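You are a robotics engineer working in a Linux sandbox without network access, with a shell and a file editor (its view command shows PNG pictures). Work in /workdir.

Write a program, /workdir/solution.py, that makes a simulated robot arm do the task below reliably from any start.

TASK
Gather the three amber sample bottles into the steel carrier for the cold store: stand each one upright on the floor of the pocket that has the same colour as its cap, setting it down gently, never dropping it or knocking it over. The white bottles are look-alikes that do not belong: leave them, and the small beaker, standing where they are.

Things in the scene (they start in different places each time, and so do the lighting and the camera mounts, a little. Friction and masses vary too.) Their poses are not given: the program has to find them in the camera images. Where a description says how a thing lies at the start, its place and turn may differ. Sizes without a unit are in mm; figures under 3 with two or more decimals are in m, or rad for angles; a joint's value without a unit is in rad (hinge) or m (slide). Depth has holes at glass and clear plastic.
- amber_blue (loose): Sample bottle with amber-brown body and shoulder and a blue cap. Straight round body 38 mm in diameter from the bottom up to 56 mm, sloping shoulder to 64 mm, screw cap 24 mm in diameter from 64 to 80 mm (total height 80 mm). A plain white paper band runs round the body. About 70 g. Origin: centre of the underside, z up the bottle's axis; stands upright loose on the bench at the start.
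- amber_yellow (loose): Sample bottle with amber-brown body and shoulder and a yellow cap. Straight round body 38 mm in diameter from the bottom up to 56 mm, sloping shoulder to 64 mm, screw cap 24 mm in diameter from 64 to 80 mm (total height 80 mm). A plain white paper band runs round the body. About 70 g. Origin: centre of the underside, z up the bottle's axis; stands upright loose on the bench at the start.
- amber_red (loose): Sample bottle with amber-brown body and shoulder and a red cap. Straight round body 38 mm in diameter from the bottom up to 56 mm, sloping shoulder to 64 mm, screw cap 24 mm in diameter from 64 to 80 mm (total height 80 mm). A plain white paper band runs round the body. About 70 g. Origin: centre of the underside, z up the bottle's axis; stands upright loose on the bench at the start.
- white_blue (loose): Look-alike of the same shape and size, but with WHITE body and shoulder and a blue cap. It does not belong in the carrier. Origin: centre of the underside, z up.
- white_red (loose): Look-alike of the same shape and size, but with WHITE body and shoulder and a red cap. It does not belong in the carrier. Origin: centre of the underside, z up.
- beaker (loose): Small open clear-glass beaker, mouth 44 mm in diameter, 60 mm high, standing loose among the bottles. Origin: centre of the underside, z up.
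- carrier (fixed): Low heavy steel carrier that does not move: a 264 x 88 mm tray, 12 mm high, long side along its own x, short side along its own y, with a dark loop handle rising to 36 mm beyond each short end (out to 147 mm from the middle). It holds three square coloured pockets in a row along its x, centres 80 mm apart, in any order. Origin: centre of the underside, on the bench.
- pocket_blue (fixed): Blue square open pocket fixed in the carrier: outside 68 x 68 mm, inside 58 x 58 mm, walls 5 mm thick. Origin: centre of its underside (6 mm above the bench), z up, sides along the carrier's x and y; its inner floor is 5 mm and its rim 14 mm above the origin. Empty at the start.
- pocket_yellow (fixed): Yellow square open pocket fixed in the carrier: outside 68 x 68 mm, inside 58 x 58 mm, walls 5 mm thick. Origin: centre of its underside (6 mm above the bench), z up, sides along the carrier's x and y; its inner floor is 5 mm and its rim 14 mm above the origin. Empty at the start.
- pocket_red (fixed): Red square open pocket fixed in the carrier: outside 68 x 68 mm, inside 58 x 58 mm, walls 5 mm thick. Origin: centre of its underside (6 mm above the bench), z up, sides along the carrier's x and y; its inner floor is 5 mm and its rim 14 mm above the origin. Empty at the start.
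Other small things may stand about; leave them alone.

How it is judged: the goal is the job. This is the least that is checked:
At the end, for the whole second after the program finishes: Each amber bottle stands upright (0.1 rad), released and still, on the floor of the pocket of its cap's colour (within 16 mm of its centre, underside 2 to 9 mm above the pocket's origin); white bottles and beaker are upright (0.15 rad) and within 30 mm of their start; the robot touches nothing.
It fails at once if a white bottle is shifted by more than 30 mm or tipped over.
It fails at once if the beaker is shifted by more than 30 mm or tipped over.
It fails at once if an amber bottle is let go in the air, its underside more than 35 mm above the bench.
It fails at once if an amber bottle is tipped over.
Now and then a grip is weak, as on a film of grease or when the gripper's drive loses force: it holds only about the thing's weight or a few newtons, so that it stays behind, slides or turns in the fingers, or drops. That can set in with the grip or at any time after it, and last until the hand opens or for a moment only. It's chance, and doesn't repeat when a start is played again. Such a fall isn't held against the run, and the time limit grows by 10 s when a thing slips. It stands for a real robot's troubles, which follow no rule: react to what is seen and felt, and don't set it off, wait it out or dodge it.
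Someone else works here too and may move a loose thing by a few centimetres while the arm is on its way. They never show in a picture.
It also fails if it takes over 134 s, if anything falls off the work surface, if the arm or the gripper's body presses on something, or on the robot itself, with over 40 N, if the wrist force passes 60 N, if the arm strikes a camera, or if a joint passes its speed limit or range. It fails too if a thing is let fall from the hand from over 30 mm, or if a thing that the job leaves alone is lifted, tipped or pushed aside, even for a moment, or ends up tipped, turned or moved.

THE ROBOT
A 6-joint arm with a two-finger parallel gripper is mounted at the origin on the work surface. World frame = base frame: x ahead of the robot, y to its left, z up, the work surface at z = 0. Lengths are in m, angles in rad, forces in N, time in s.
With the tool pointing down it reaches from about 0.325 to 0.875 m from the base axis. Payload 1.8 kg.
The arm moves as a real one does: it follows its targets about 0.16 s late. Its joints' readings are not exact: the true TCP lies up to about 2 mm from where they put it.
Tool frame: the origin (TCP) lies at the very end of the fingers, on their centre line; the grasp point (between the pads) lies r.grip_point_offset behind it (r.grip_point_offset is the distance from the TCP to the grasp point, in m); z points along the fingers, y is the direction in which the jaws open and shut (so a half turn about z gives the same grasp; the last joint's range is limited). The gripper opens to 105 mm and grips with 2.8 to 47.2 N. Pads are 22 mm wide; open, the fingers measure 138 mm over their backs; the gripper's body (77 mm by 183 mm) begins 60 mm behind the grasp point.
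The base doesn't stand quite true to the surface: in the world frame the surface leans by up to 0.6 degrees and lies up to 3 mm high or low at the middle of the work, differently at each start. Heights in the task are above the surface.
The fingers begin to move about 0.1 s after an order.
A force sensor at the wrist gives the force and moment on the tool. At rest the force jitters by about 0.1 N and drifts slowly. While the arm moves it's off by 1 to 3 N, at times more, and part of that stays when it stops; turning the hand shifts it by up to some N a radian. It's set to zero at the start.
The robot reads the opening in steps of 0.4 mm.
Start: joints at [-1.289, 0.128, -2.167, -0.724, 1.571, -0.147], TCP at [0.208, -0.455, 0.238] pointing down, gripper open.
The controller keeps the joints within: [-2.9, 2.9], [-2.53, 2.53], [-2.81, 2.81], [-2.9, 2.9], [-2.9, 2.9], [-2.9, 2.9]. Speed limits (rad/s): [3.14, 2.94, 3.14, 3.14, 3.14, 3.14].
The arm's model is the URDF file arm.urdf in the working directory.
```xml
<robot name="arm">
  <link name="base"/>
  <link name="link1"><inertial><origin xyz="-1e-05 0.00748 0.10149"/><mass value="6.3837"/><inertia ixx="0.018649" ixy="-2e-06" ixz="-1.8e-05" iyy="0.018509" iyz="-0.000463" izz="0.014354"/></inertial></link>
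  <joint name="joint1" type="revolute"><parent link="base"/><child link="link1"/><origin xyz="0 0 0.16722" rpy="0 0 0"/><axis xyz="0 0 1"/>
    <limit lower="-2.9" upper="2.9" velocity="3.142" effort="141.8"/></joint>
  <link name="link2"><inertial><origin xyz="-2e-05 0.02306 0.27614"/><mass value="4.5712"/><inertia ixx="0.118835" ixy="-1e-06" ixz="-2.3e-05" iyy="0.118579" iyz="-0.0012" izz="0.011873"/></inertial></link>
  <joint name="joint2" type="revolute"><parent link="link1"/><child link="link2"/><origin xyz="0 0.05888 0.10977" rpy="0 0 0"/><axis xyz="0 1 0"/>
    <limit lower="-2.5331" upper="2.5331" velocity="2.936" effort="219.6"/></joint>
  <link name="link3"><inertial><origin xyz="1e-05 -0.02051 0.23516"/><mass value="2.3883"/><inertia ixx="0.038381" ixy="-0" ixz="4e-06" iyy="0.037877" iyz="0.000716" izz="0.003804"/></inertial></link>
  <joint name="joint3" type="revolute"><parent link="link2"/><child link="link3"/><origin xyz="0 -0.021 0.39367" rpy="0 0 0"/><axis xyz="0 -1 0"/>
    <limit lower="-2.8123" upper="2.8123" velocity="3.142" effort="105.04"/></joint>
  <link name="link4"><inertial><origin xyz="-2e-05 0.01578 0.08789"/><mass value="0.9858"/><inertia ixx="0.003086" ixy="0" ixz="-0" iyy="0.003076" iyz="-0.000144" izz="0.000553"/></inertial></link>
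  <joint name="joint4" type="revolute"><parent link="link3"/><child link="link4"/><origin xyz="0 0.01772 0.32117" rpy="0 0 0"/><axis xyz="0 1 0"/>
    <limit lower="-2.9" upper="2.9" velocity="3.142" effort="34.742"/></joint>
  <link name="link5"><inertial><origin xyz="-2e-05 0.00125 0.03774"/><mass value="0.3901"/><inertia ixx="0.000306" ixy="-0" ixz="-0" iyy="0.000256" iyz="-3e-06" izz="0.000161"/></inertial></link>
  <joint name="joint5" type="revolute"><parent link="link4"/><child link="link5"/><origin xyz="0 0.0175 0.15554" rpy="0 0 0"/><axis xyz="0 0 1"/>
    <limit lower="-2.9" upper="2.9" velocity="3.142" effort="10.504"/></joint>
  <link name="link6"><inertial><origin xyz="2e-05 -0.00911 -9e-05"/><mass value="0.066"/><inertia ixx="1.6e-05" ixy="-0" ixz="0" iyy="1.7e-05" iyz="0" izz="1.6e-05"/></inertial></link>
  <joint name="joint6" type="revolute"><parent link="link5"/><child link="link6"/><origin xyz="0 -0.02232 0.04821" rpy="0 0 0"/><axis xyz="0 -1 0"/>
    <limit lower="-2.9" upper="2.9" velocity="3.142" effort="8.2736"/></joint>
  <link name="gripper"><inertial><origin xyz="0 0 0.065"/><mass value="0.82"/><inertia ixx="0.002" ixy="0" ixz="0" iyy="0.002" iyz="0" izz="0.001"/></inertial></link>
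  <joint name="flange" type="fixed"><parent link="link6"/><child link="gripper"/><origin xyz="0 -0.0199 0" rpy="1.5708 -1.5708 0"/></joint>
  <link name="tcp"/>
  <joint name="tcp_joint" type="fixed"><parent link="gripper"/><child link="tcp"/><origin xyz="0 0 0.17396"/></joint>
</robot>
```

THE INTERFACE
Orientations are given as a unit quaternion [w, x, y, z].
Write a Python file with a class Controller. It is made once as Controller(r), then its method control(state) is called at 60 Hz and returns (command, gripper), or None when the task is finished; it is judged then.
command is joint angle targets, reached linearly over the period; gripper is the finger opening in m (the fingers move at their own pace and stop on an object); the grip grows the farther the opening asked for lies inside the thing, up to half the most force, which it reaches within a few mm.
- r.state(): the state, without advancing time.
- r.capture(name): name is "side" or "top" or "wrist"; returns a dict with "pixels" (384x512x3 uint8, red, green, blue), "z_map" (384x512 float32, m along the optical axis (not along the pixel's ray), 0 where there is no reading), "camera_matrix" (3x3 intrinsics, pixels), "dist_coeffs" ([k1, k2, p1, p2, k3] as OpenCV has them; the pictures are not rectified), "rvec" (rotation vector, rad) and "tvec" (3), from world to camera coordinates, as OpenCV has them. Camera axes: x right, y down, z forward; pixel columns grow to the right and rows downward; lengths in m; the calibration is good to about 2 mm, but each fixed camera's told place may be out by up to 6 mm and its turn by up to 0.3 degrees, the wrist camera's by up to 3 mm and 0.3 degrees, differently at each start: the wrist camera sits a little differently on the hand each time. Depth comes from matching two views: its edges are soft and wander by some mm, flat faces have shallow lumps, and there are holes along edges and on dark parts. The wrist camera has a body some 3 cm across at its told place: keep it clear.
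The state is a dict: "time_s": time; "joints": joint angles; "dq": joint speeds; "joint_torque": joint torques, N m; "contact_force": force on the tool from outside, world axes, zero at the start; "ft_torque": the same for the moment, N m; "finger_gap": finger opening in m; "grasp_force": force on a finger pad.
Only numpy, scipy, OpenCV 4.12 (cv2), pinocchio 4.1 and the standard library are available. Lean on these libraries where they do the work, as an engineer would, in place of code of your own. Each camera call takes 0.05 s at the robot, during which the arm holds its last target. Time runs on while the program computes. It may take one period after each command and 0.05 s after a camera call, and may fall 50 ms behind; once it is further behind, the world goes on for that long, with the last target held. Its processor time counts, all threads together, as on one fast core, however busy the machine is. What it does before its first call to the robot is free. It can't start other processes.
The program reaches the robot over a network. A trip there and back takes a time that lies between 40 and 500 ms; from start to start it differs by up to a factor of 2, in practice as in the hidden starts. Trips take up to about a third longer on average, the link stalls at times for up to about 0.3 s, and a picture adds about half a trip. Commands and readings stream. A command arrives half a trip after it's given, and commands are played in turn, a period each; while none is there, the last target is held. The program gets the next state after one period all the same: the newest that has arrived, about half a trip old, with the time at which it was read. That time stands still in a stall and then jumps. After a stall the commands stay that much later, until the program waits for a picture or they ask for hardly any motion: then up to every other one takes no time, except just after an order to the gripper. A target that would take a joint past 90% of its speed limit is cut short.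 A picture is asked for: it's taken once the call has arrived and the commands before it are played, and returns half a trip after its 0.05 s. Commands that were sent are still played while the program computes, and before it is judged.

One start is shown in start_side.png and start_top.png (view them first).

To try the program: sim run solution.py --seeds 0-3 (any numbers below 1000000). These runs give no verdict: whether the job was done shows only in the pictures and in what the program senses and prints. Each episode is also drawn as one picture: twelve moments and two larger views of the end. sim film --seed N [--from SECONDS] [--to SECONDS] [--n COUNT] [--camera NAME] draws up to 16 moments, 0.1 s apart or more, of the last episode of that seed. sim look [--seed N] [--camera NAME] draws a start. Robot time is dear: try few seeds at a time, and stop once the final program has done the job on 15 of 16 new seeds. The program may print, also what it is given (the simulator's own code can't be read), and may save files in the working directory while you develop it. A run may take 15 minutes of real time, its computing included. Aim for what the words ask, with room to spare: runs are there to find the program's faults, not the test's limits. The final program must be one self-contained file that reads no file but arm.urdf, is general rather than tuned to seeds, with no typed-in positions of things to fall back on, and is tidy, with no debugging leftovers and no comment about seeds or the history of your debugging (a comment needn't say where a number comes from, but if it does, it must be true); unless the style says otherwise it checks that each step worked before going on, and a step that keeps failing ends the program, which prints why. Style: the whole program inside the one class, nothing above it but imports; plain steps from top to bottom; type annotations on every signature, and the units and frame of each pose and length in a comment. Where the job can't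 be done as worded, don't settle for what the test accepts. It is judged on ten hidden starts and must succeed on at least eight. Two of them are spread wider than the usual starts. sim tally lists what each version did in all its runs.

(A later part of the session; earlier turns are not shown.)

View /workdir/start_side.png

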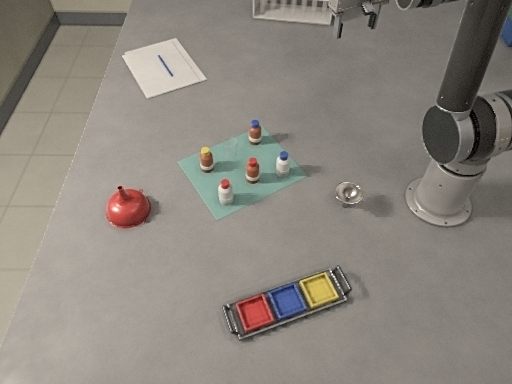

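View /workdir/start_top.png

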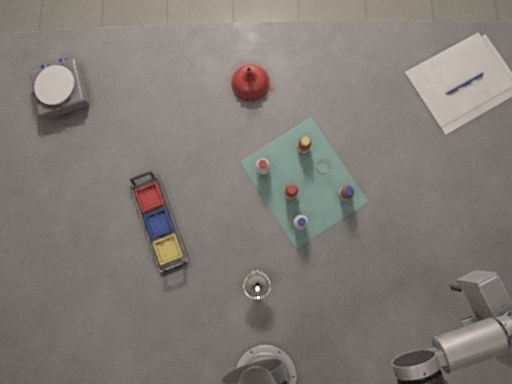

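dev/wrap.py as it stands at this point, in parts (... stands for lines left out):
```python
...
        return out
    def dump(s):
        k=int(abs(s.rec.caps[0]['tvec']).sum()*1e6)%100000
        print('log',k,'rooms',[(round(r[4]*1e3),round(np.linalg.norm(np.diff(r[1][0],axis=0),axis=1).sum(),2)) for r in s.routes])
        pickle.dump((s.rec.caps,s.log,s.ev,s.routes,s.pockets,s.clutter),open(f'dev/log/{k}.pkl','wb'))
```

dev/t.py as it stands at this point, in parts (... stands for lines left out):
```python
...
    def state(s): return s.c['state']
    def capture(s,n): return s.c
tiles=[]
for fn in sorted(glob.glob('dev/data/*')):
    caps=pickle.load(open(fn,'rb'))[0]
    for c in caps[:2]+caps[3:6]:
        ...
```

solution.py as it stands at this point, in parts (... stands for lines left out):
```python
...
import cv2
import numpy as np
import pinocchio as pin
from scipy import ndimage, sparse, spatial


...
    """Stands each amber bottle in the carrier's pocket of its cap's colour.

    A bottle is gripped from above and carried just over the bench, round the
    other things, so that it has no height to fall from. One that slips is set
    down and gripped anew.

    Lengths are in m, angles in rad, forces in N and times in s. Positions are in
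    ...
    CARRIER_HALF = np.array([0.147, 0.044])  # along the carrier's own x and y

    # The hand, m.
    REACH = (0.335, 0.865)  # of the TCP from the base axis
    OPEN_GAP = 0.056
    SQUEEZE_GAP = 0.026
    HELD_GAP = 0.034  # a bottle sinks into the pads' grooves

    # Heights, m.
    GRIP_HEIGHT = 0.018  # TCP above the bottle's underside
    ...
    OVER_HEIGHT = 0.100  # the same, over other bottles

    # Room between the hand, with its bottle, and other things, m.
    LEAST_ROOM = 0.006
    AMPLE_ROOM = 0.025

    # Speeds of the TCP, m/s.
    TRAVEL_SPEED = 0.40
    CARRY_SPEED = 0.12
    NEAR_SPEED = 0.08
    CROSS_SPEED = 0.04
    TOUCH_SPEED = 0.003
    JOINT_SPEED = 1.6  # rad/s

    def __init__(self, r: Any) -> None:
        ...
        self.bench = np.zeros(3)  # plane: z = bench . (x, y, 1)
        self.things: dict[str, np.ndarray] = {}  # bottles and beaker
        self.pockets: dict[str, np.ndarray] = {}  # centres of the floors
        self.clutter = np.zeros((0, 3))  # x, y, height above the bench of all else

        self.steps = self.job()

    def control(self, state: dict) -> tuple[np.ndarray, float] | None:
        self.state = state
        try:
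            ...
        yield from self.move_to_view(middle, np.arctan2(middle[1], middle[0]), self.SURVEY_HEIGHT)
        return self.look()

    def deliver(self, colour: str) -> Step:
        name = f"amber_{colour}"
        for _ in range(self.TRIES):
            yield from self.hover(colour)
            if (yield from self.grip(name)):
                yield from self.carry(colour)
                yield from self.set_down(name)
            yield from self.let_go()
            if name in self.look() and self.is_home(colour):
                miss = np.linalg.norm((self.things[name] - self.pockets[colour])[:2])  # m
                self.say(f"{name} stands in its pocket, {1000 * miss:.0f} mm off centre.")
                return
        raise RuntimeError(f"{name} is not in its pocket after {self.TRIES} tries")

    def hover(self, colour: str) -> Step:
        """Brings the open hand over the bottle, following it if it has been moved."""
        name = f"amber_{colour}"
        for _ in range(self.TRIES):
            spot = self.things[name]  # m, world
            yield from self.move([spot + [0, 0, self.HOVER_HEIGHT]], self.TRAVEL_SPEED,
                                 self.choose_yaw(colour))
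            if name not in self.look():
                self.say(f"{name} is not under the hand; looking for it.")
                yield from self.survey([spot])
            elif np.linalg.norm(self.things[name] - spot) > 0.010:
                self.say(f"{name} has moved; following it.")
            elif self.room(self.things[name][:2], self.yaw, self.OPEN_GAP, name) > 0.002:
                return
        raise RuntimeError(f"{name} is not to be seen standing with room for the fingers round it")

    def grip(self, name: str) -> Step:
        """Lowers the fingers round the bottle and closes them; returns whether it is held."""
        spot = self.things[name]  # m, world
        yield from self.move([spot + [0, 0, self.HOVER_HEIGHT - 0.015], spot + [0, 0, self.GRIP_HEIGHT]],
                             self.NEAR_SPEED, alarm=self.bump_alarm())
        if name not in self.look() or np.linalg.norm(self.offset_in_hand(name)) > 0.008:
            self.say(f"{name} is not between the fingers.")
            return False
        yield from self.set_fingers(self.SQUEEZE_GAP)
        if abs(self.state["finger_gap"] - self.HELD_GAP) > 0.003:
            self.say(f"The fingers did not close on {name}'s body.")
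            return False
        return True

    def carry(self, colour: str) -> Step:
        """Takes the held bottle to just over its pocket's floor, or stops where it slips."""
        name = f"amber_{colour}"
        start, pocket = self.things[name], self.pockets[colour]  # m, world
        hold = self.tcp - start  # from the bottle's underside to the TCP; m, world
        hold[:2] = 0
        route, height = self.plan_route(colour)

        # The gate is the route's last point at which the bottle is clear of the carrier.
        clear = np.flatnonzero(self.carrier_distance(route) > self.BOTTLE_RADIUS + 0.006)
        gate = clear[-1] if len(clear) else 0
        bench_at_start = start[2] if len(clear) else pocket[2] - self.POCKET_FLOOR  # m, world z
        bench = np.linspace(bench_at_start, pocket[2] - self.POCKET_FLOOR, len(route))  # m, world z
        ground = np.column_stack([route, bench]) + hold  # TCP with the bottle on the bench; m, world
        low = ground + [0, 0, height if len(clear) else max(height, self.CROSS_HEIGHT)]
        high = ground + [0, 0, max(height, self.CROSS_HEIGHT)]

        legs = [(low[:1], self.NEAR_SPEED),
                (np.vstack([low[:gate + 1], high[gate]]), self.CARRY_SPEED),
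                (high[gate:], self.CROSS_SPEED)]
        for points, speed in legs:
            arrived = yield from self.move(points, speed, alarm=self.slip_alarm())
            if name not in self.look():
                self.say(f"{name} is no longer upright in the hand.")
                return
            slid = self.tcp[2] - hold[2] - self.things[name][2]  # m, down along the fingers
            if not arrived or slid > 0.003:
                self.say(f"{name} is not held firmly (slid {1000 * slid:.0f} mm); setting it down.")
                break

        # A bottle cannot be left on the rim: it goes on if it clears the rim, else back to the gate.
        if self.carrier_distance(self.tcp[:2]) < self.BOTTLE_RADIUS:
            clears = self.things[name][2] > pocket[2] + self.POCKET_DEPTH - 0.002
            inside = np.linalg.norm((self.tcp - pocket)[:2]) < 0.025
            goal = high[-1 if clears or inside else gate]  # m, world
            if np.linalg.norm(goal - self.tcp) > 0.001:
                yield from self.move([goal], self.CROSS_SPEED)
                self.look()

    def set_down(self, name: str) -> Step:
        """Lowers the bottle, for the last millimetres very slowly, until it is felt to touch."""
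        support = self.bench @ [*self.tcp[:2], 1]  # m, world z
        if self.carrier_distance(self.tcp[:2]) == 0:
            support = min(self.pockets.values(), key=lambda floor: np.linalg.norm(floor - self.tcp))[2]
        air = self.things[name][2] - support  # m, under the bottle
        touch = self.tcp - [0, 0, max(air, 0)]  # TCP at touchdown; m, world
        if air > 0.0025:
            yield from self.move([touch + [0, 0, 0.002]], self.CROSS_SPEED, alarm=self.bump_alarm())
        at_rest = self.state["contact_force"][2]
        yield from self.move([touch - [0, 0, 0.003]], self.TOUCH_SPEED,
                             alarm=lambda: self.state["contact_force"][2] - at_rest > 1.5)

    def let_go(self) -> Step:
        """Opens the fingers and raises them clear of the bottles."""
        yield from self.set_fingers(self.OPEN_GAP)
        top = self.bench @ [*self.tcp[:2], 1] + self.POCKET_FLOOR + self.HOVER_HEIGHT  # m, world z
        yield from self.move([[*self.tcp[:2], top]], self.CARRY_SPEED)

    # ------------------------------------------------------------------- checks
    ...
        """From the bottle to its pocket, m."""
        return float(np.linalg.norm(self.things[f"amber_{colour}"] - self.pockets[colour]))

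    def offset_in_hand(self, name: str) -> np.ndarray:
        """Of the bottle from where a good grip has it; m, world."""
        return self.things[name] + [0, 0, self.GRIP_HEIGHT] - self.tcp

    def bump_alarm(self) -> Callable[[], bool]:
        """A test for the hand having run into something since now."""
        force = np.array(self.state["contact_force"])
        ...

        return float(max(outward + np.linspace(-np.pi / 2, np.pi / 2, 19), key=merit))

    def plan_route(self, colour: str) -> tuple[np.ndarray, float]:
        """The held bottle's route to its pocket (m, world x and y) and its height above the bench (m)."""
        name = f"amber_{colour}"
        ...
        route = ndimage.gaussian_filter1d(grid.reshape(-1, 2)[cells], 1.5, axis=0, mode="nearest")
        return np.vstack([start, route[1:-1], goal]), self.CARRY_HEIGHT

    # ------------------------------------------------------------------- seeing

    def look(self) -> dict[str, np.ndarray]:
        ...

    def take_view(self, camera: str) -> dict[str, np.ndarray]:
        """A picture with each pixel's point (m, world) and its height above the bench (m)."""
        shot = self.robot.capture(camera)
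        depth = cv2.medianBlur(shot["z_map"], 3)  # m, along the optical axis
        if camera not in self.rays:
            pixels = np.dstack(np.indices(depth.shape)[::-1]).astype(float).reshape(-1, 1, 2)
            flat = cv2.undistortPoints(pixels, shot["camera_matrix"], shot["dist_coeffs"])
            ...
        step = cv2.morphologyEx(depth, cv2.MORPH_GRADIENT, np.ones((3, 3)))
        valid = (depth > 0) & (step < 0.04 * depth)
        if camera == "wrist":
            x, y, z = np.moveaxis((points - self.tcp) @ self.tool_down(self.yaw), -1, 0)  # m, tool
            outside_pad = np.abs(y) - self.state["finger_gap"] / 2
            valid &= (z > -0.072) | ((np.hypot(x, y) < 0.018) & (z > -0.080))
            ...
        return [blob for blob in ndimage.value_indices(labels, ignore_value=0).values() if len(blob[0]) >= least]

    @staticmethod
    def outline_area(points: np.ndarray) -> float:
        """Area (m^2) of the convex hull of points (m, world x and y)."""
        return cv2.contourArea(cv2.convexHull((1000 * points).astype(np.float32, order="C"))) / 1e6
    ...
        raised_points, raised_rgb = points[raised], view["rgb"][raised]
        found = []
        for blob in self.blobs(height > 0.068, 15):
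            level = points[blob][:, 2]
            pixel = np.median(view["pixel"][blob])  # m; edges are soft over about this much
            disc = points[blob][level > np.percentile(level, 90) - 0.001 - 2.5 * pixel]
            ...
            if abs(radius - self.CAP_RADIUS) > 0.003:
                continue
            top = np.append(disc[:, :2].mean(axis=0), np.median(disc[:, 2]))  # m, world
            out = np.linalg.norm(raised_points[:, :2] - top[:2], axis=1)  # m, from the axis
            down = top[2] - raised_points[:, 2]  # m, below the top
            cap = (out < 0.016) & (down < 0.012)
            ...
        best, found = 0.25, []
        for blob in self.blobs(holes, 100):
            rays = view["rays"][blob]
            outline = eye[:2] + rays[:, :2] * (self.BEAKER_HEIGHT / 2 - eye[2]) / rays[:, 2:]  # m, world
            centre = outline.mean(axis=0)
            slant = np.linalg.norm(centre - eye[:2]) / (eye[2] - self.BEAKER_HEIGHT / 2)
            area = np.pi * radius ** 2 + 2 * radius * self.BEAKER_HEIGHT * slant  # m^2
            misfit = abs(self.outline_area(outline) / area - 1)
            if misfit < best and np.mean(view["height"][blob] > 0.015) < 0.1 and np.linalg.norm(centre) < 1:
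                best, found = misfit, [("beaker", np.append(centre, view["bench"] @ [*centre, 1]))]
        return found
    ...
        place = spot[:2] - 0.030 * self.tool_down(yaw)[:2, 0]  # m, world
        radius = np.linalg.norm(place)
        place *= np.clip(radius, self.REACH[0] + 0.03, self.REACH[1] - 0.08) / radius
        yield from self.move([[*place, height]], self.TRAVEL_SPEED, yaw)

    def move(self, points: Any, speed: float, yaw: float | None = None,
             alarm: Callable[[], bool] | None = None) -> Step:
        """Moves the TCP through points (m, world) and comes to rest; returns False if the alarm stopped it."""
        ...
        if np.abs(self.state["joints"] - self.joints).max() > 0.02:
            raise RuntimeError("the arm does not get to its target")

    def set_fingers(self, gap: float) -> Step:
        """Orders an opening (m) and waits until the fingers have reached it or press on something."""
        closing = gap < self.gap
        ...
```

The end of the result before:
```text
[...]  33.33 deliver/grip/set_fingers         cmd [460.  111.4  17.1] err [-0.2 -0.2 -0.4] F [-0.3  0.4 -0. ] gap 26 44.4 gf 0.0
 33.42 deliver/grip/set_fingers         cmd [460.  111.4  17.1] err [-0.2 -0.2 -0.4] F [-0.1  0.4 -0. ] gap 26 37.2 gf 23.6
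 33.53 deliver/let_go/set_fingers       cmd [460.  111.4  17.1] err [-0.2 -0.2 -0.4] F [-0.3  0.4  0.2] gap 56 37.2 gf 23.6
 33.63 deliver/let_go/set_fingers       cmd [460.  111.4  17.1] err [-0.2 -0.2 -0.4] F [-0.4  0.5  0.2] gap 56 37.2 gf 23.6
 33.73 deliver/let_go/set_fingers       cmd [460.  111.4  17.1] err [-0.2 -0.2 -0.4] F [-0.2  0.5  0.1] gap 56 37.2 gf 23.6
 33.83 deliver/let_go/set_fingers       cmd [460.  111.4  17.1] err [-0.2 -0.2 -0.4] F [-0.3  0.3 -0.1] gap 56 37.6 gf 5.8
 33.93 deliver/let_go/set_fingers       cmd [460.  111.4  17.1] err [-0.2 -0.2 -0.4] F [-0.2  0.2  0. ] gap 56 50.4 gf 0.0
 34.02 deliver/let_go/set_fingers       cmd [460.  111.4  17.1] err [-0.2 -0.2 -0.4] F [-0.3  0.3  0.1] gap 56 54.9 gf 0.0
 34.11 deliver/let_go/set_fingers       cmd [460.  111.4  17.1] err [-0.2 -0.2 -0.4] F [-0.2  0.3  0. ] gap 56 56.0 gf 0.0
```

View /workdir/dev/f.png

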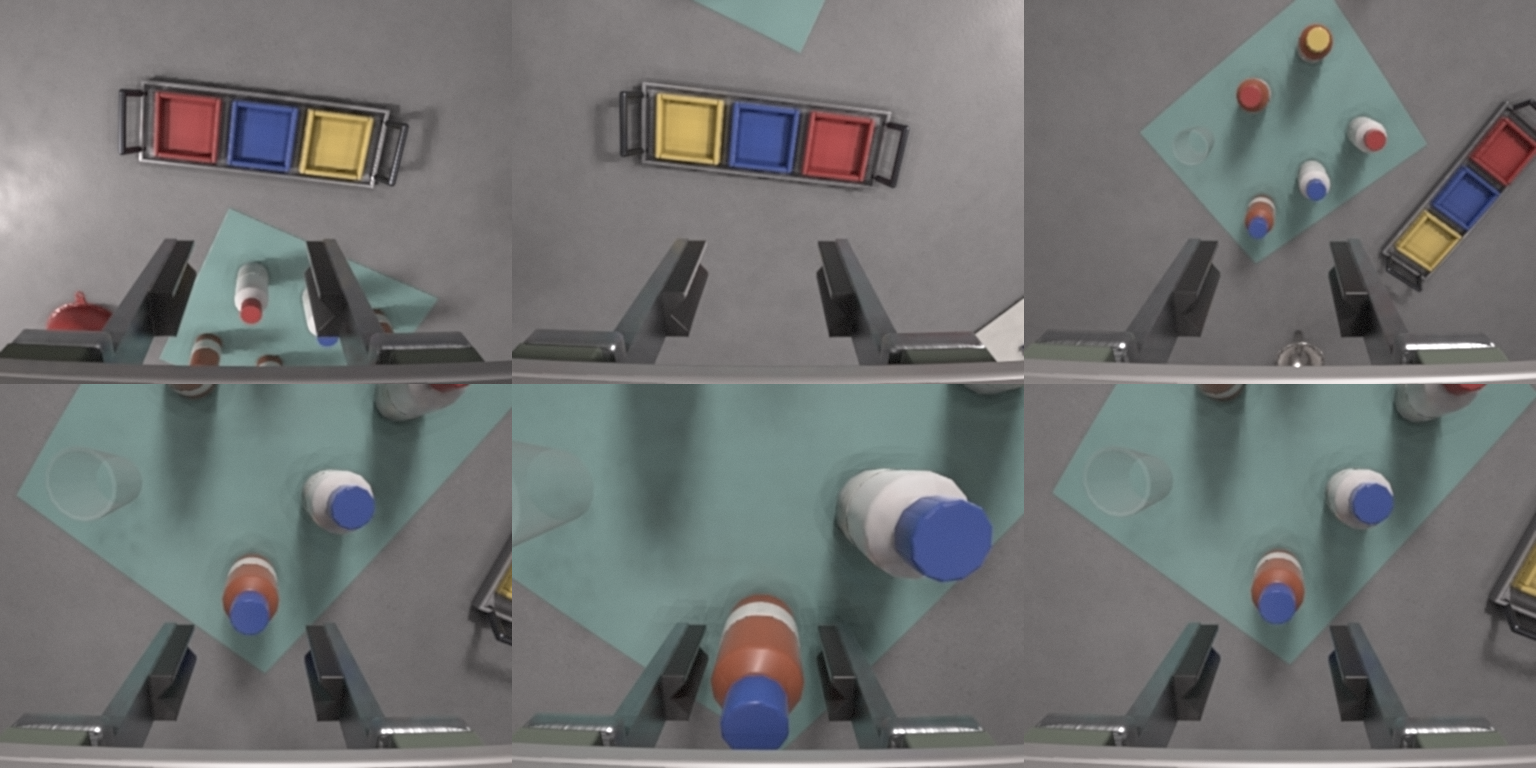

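```bash
cd /workdir; cat > dev/ed.py <<'E'
s=open('solution.py').read()
def rep(a,b,new):
    global s
    assert s.count(a)==1,a
    i=s.index(a); j=s.index(b,i); s=s[:i]+new+s[j:]
def sub(a,b):
    global s
    assert s.count(a)==1,a
    s=s.replace(a,b)
def save(): open('solution.py','w').write(s)
E
python3 - <<'E'
exec(open('dev/ed.py').read())
sub('''    other things, so that it has no height to fall from. One that slips is set
    down and gripped anew.''','''    other things, so that it has no height to fall from. The jaws point the way,
    so that a bottle that slides down is still kept upright between them. A bottle
    that slips is set down and gripped anew.''')
sub('''    HELD_GAP = 0.034  # a bottle sinks into the pads' grooves
''','''    FINGER = (0.022, 0.0165)  # along the tool's x and y
    PALM = (0.077, 0.183)  # the gripper's body, along the tool's x and y
''')
sub('SQUEEZE_GAP = 0.026','SQUEEZE_GAP = 0.028')
sub('LEAST_ROOM = 0.006','LEAST_ROOM = 0.012')
sub('CARRY_SPEED = 0.12','CARRY_SPEED = 0.15')
sub('JOINT_SPEED = 1.6','JOINT_SPEED = 1.9')
rep('    def deliver','    def let_go','''    def deliver(self, colour: str) -> Step:
        name = f"amber_{colour}"
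        for _ in range(self.TRIES):
            yield from self.hover(colour)
            if (yield from self.grip(name)):
                if not (yield from self.carry(colour)):
                    yield from self.leave_rim(colour)
                yield from self.set_down(name)
            yield from self.let_go()
            if name in self.look() and self.is_home(colour):
                miss = np.linalg.norm((self.things[name] - self.pockets[colour])[:2])  # m
                self.say(f"{name} stands in its pocket, {1000 * miss:.0f} mm off centre.")
                return
        raise RuntimeError(f"{name} is not in its pocket after {self.TRIES} tries")

    def hover(self, colour: str) -> Step:
        """Brings the open hand over the bottle, following it if it has been moved."""
        name = f"amber_{colour}"
        for _ in range(self.TRIES):
            spot = self.things[name]  # m, world
            yield from self.move(spot + [0, 0, self.HOVER_HEIGHT], self.TRAVEL_SPEED, self.choose_yaw(colour))
            if name not in self.look():
                self.say(f"{name} is not under the hand; looking for it.")
                yield from self.survey([spot])
            elif np.linalg.norm(self.things[name] - spot) > 0.006:
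                self.say(f"{name} has moved; following it.")
            elif self.finger_room(name, self.yaw) > 0.003:
                return
        raise RuntimeError(f"{name} is not to be seen standing with room for the fingers round it")

    def grip(self, name: str) -> Step:
        """Lowers the fingers round the bottle and closes them; returns whether it is held."""
        arrived = yield from self.move(self.things[name] + [0, 0, self.GRIP_HEIGHT], self.NEAR_SPEED,
                                       alarm=self.bump_alarm())
        if not arrived:
            self.say(f"The hand met something on its way down to {name}.")
            return False
        if name not in self.look() or np.linalg.norm(self.in_hand(name) - [0, 0, self.GRIP_HEIGHT]) > 0.007:
            self.say(f"{name} is not between the fingers.")
            return False
        self.hold = self.in_hand(name)
        yield from self.set_fingers(self.SQUEEZE_GAP)
        if abs(self.state["finger_gap"] - 2 * self.BOTTLE_RADIUS) > 0.003:
            self.say(f"The fingers did not close on {name}'s body.")
            return False
        return True

    def carry(self, colour: str) -> Step:
        """Takes the held bottle over its pocket, checking it at each stop; returns whether it got there."""
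        name = f"amber_{colour}"
        for underside, yaw, speed in self.plan_stops(colour):
            arrived = yield from self.move(underside + [0, 0, self.hold[2]], speed, yaw, self.slip_alarm())
            if name not in self.look():
                self.say(f"{name} is not seen upright in the hand; setting it down.")
                self.things[name] = self.tcp - [0, 0, self.hold[2]]
                return False
            leaned, _, slid = self.in_hand(name) - self.hold  # m, tool frame
            if not arrived or slid > 0.002 or abs(leaned) > 0.003:
                self.say(f"{name} is not held firmly (slid {1000 * slid:.0f} mm, leaned {1000 * leaned:.0f} mm, "
                         f"grip {self.state['grasp_force']:.0f} N); setting it down.")
                return False
        return True

    def leave_rim(self, colour: str) -> Step:
        """Moves a slipping bottle on into its pocket or back off the carrier, if it is over the rim."""
        name, pocket = f"amber_{colour}", self.pockets[colour]  # m, world
        to_go = np.append((pocket - self.tcp)[:2], 0)  # m, world
        distance = np.linalg.norm(to_go)  # m
        if distance < 0.004 or self.carrier_distance(self.tcp[:2]) > self.BOTTLE_RADIUS + 0.003:
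            return
        if distance < 0.025 or self.things[name][2] > pocket[2] + self.POCKET_DEPTH - 0.002:
            goal = self.tcp + to_go  # m, world
        else:
            goal = np.append(self.gate(pocket[:2] - 0.3 * to_go[:2] / distance, pocket[:2]), self.tcp[2])
        yield from self.move(goal, self.CROSS_SPEED)
        self.look()

    def set_down(self, name: str) -> Step:
        """Lowers the bottle, for the last millimetres very slowly, until it is felt to touch."""
        support = self.bench @ [*self.tcp[:2], 1]  # m, world z
        if self.carrier_distance(self.tcp[:2]) == 0:
            support = min(self.pockets.values(), key=lambda floor: np.linalg.norm(floor - self.tcp))[2]
        air = max(self.things[name][2] - support, 0)  # m, under the bottle
        touch = self.tcp - [0, 0, air]  # TCP at touchdown; m, world
        if air > 0.003:
            yield from self.move(touch + [0, 0, 0.002], self.CROSS_SPEED, alarm=self.bump_alarm())
        at_rest = self.state["contact_force"][2]  # N
        yield from self.move(touch - [0, 0, 0.003], self.TOUCH_SPEED,
                             alarm=lambda: self.state["contact_force"][2] - at_rest > 1.5)

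''')
sub('self.move([[*self.tcp[:2], top]], self.CARRY_SPEED)','self.move(np.append(self.tcp[:2], top), self.CARRY_SPEED)')
sub('self.move([[*place, height]],','self.move(np.append(place, height),')
rep('    def offset_in_hand','    def bump_alarm','''    def in_hand(self, name: str) -> np.ndarray:
        """Where the bottle just seen is in the tool frame, m."""
        return self.tool_pose(self.state["joints"]).actInv(self.things[name])

''')
sub('''        self.clutter = np.zeros((0, 3))''','''        self.hold = np.zeros(3)  # but this: the bottle when gripped, tool frame
        self.clutter = np.zeros((0, 3))''')
rep('    def room(','    # ------------------------------------------------------------------- seeing','''    def gate(self, start: np.ndarray, goal: np.ndarray) -> np.ndarray:
        """The last point from start to goal at which a bottle is clear of the carrier; all m, world x and y."""
        line = np.linspace(start, goal, 400)
        clear = line[self.carrier_distance(line) > self.BOTTLE_RADIUS + 0.007]
        return clear[-1] if len(clear) else start

    def distances(self, points: np.ndarray, name: str) -> tuple[np.ndarray, np.ndarray]:
        """From points (m, world x and y) to the nearest thing but `name`, and to the nearest tall one; m."""
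        def nearest(centres: Any, radius: float) -> np.ndarray:
            tree = spatial.KDTree(np.reshape(centres, (-1, 2)))
            return tree.query(points, distance_upper_bound=0.15)[0] - radius

        middle, axes = self.carrier_axes()
        handles = [middle + [x, y] @ axes for x in (-0.140, 0.140) for y in np.linspace(-0.04, 0.04, 9)]
        others = [spot[:2] for other, spot in self.things.items() if other != name]
        rough = 0.008  # m; the clutter is known only from the top camera
        near = np.min([nearest(others, self.BEAKER_RADIUS), nearest(handles, 0.008),
                       nearest(self.clutter[:, :2], rough)], axis=0)
        return near, nearest(self.clutter[self.clutter[:, 2] > 0.075, :2], rough)

    def finger_room(self, name: str, yaw: float) -> float:
        """Room (m) round the open hand when lowered over the bottle at this yaw (rad)."""
        def outline(width: float, length: float) -> np.ndarray:
            """Points of a rectangle (m, along the tool's x and y) round the bottle; m, world x and y."""
            local = np.mgrid[-width / 2:width / 2:5j, -length / 2:length / 2:11j].reshape(2, -1).T
            return self.things[name][:2] + local @ self.tool_down(yaw)[:2, :2].T

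        fingers = outline(self.FINGER[0], self.OPEN_GAP + 2 * self.FINGER[1])
        return min(self.distances(fingers, name)[0].min(), self.distances(outline(*self.PALM), name)[1].min())

    def choose_yaw(self, colour: str) -> float:
        """A yaw (rad) with room for the open fingers and, if may be, the jaws along the route's first leg."""
        name = f"amber_{colour}"
        outward = np.arctan2(self.things[name][1], self.things[name][0])  # rad
        route = self.plan_route(colour)
        best = outward if route is None else self.jaws_along(route[0], route[1], outward)  # rad
        yaws = outward + (best - outward + np.linspace(0, np.pi, 18, endpoint=False) + np.pi / 2) % np.pi - np.pi / 2
        return float(max(yaws, key=lambda yaw: min(self.finger_room(name, yaw), self.LEAST_ROOM)
                         - 0.001 * abs(yaw - best)))

    def jaws_along(self, start: np.ndarray, end: np.ndarray, near: float) -> float:
        """The yaw nearest `near` (rad) that puts the jaws along a leg (m, world x and y) within the wrist's range."""
        yaws = np.arctan2(*(end - start)[::-1]) + np.pi * np.array([-1.5, -0.5, 0.5, 1.5])
        outward = np.arctan2([start[1], end[1]], [start[0], end[0]])
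        return float(min(yaws, key=lambda yaw: (np.abs(yaw - outward).max() > 2.6, abs(yaw - near))))

    def plan_route(self, colour: str) -> np.ndarray | None:
        """Corners (m, world x and y) of a route of straight legs from the bottle to its pocket, if there is one."""
        name = f"amber_{colour}"
        ends = np.array([self.things[name][:2], self.pockets[colour][:2]])  # m, world
        cell, low, high = 0.005, ends.min(axis=0) - 0.22, ends.max(axis=0) + 0.22  # m, world
        grid = np.moveaxis(np.mgrid[low[0]:high[0]:cell, low[1]:high[1]:cell], 0, -1)

        # The room (m) that the hand and its bottle have when passing each cell, and when turning there.
        near, tall = self.distances(grid, name)
        passing = np.minimum(near - self.BOTTLE_RADIUS, tall - self.PALM[0] / 2)
        turning = np.minimum(near - np.hypot(self.FINGER[0] / 2, self.BOTTLE_RADIUS + self.FINGER[1]),
                             tall - np.hypot(*self.PALM) / 2)
        over_carrier = self.carrier_distance(grid) < self.BOTTLE_RADIUS + 0.003
        radius = np.linalg.norm(grid, axis=-1)
        cost = 1 + (self.AMPLE_ROOM / np.maximum(passing, 0.001)) ** 2 + 8 * over_carrier
        cost[(passing < self.LEAST_ROOM) | (radius < self.REACH[0]) | (radius > self.REACH[1])] = np.inf

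        # The cheapest chain of legs between possible corners; only the last leg may cross the carrier.
        may_turn = (turning > self.LEAST_ROOM) & np.isfinite(cost) & ~over_carrier
        corners = np.vstack([ends, grid[::8, ::8][may_turn[::8, ::8]]])
        first, second = np.triu_indices(len(corners), 1)
        cells = np.rint(np.linspace((corners[first] - low) / cell, (corners[second] - low) / cell, 40)).astype(int)
        rows, columns = cells[..., 0], cells[..., 1]
        legs = np.linalg.norm(corners[first] - corners[second], axis=1) * cost[rows, columns].mean(axis=0) + 0.25
        legs[over_carrier[rows, columns].any(axis=0) & (first != 1) & (second != 1)] = np.inf
        graph = sparse.csr_array((legs, (first, second)), shape=(len(corners),) * 2)
        total, onward = sparse.csgraph.dijkstra(graph, directed=False, indices=1, return_predecessors=True)
        if np.isinf(total[0]) or turning[rows[0, 0], columns[0, 0]] < 0.003:
            return None
        chain = [0]
        while chain[-1] != 1:
            chain.append(onward[chain[-1]])
        return corners[chain]

    def plan_stops(self, colour: str) -> list[tuple[np.ndarray, float, float]]:
        """The stops of a carry: the bottle's underside (m, world), the yaw (rad) and the speed (m/s) to get there."""
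        start = np.append(self.tcp[:2], self.things[f"amber_{colour}"][2])  # m, world
        goal = self.pockets[colour] - [0, 0, self.POCKET_FLOOR]  # on the bench under the pocket; m, world
        if self.carrier_distance(start[:2]) < self.BOTTLE_RADIUS:
            start[2] = goal[2]

        def above(point: np.ndarray, height: float) -> np.ndarray:
            """`height` (m) above the bench at point (m, world x and y); m, world."""
            behind, ahead = np.linalg.norm(point - start[:2]), np.linalg.norm(point - goal[:2])
            return np.append(point, np.interp(behind, [0, behind + ahead], [start[2], goal[2]]) + height)

        yaw, route = self.yaw, self.plan_route(colour)
        if route is None:
            self.say(f"amber_{colour} is hemmed in; carrying it over the other things.")
            return [(above(start[:2], self.CROSS_HEIGHT), yaw, self.NEAR_SPEED),
                    (above(start[:2], self.OVER_HEIGHT), yaw, self.CARRY_SPEED),
                    (above(goal[:2], self.OVER_HEIGHT), yaw, 2 * self.CARRY_SPEED),
                    (above(goal[:2], self.CROSS_HEIGHT), yaw, self.NEAR_SPEED)]

        route[0] = start[:2]
        gate = self.gate(route[-2], route[-1])
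        stops = [(above(start[:2], self.CARRY_HEIGHT), yaw, self.NEAR_SPEED)]
        for here, there, end in zip(route, route[1:], [*route[1:-1], gate]):
            if abs((along := self.jaws_along(here, there, yaw)) - yaw) > 0.2:
                stops.append((above(here, self.CARRY_HEIGHT), along, self.NEAR_SPEED))
            yaw = along
            pieces = int(np.ceil(np.linalg.norm(end - here) / 0.25))
            stops += [(above(point, self.CARRY_HEIGHT), yaw, self.CARRY_SPEED)
                      for point in np.linspace(here, end, pieces + 1)[1:]]
        stops[-1] = (above(gate, self.CROSS_HEIGHT), *stops[-1][1:])
        return stops + [(above(goal[:2], self.CROSS_HEIGHT), yaw, self.CROSS_SPEED)]

''')
sub('''        shot = self.robot.capture(camera)
''','''        shot = self.robot.capture(camera)
        self.state = self.robot.state()
''')
sub('''            x, y, z = np.moveaxis((points - self.tcp) @ self.tool_down(self.yaw), -1, 0)  # m, tool''',
'''            hand = self.tool_pose(self.state["joints"])
            x, y, z = np.moveaxis((points - hand.translation) @ hand.rotation, -1, 0)  # m, tool frame''')
rep('            level = points[blob][:, 2]','            out = np.linalg','''            disc = points[blob][height[blob] > np.percentile(height[blob], 90) - 0.008]
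            area, centre = self.outline(disc[:, :2])
            radius = np.sqrt(area / np.pi) + 1.3 * np.median(view["pixel"][blob])  # m; edges are lost
            middle = np.linalg.norm(disc[:, :2] - centre, axis=1) < 0.007
            if abs(radius - self.CAP_RADIUS) > 0.003 or not middle.any():
                continue
            top = np.append(centre, np.median(disc[middle, 2]))  # m, world
''')
rep('''    def outline_area''','    def tint','''    def outline(points: np.ndarray) -> tuple[float, np.ndarray]:
        """Area (m^2) and centre of the convex hull of points (m, world x and y)."""
        moments = cv2.moments(cv2.convexHull((1000 * points).astype(np.float32, order="C")))  # mm
        return moments["m00"] / 1e6, np.array([moments["m10"], moments["m01"]]) / max(moments["m00"], 1) / 1000

''')
rep('            outline = eye[:2]','            if misfit < best and np.mean','''            area, centre = self.outline(eye[:2] + rays[:, :2] * (self.BEAKER_HEIGHT / 2 - eye[2]) / rays[:, 2:])
            slant = np.linalg.norm(centre - eye[:2]) / (eye[2] - self.BEAKER_HEIGHT / 2)
            misfit = abs(area / (np.pi * radius ** 2 + 2 * radius * self.BEAKER_HEIGHT * slant) - 1)
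''')
rep('    def move(self','    def set_fingers','''    def move(self, goal: np.ndarray, speed: float, yaw: float | None = None,
             alarm: Callable[[], bool] | None = None) -> Step:
        """Moves the TCP straight to goal (m, world) and comes to rest; returns False if the alarm stopped it."""
        length = np.linalg.norm(goal - self.tcp)  # m
        poses = np.linspace([*self.tcp, self.yaw], [*goal, self.yaw if yaw is None else yaw], 20 + int(length / 0.005))
        path = [self.joints]
        for pose in poses[1:]:
            path.append(self.solve_joints(pose[:3], pose[3], path[-1]))
        table = interpolate.make_interp_spline(np.linspace(0, 1, len(path)), np.hstack([path, poses]), k=1)

        # An even pace, eased in and out.
        duration = max(length / speed, np.abs(np.diff(path, axis=0)).max() * len(path) / self.JOINT_SPEED)  # s
        pace = np.convolve(np.ones(1 + int(duration * self.RATE)), np.hanning(int(self.RATE * (0.3 + speed))))
        for row in table(np.cumsum(pace) / pace.sum()):
            if alarm and alarm():
                yield from self.settle()
                return False
            self.joints, self.tcp, self.yaw = row[:6], row[6:9], float(row[9])
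            yield self.joints, self.gap
        yield from self.settle()
        return not (alarm and alarm())

    def settle(self) -> Step:
        """Holds the target until the arm is seen to rest on it."""
        for _ in range(2 * self.RATE):
            yield self.joints, self.gap
            error = np.abs(self.state["joints"] - self.joints)  # rad
            if error[:5].max() < 0.002 and error[5] < 0.03 and np.abs(self.state["dq"][:5]).max() < 0.015:
                return
        if error.max() > 0.03:
            raise RuntimeError("the arm does not get to its target")

''')
sub('from scipy import ndimage,','from scipy import interpolate, ndimage,')
sub('REACH = (0.335, 0.865)','REACH = (0.315, 0.875)')
save()
E
python3 - <<'E'
s=open('dev/wrap.py').read()
i=s.index('    def plan_route'); j=s.index('    def control')
s=s[:i]+'''    def plan_stops(s,c):
        r=super().plan_stops(c); s.routes.append((c,r,dict(s.things))); return r
'''+s[j:]
s=s.replace("[(round(r[4]*1e3),round(np.linalg.norm(np.diff(r[1][0],axis=0),axis=1).sum(),2)) for r in s.routes]","[len(r[1]) for r in s.routes]").replace("'rooms'","'stops'")
open('dev/wrap.py','w').write(s)
E
cat > dev/plan.py <<'E'
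import pickle,glob,sys,time,numpy as np,cv2
sys.path.insert(0,'.')
from solution import Controller
class R:
    def state(s): return s.c['state']
    def capture(s,n): return s.c
tiles=[]
for fn in sorted(glob.glob('dev/data/*')):
    c=pickle.load(open(fn,'rb'))[0][0]; r=R(); r.c=c; k=Controller(r); spots=k.scan_bench(); v=k.take_view('top')
    for n,p in k.find_bottles(v)+k.find_beaker(v):
        k.things['amber_blue' if n in k.things else n]=p
    assert len(k.things)==6,k.things
    im=np.full((400,450,3),255,np.uint8); px=lambda p:(int(225-p[1]*450),int(450-p[0]*450))
    col={'red':(0,0,255),'blue':(255,0,0),'yellow':(0,190,220),'beaker':(128,128,128)}
    for p in k.clutter: cv2.circle(im,px(p),1,(150,150,150))
    for n,p in k.things.items(): cv2.circle(im,px(p),9,col[n.split('_')[-1]],-1 if 'amber' in n else 1)
    for n,p in k.pockets.items(): cv2.circle(im,px(p),15,col[n],2)
    o=[]
    for cl in sorted(k.HUES,key=k.way_to_go):
        t=time.process_time(); k.yaw=k.choose_yaw(cl); t=time.process_time()-t; k.tcp=k.things['amber_'+cl]; st=k.plan_stops(cl)
        o.append((len(st),round(k.finger_room('amber_'+cl,k.yaw)*1e3),round(t,2)))
        for a,b in zip(st,st[1:]): cv2.line(im,px(a[0]),px(b[0]),col[cl]); cv2.circle(im,px(b[0]),2,(0,0,0),-1)
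        k.things['amber_'+cl]=k.pockets[cl]
    print(o); tiles.append(im)
tiles+=[tiles[0]*0]*2
cv2.imwrite('dev/f.png',np.vstack([np.hstack(tiles[i:i+4]) for i in range(0,16,4)]))
E
python3 dev/plan.py
```

View /workdir/dev/f.png

```text
[(3, 57, 0.06), (5, 95, 0.05), (3, 53, 0.07)]
[(5, 51, 0.05), (5, 43, 0.06), (5, 30, 0.05)]
[(4, 41, 0.07), (6, 50, 0.07), (6, 64, 0.06)]
[(4, 60, 0.06), (4, 56, 0.06), (8, 55, 0.09)]
[(3, 43, 0.06), (4, 54, 0.06), (7, 103, 0.09)]
[(3, 33, 0.05), (3, 62, 0.05), (4, 48, 0.06)]
[(5, 50, 0.06), (6, 46, 0.07), (6, 53, 0.07)]
[(5, 51, 0.05), (7, 49, 0.05), (5, 83, 0.06)]
[(3, 46, 0.05), (6, 46, 0.05), (5, 37, 0.06)]
[(4, 61, 0.06), (6, 57, 0.06), (6, 66, 0.08)]
[(6, 17, 0.08), (6, 27, 0.08), (7, 99, 0.07)]
[(4, 50, 0.06), (6, 40, 0.07), (5, 92, 0.07)]
[(5, 50, 0.05), (5, 40, 0.06), (4, 38, 0.06)]
[(4, 45, 0.07), (6, 41, 0.06), (7, 63, 0.1)]
```

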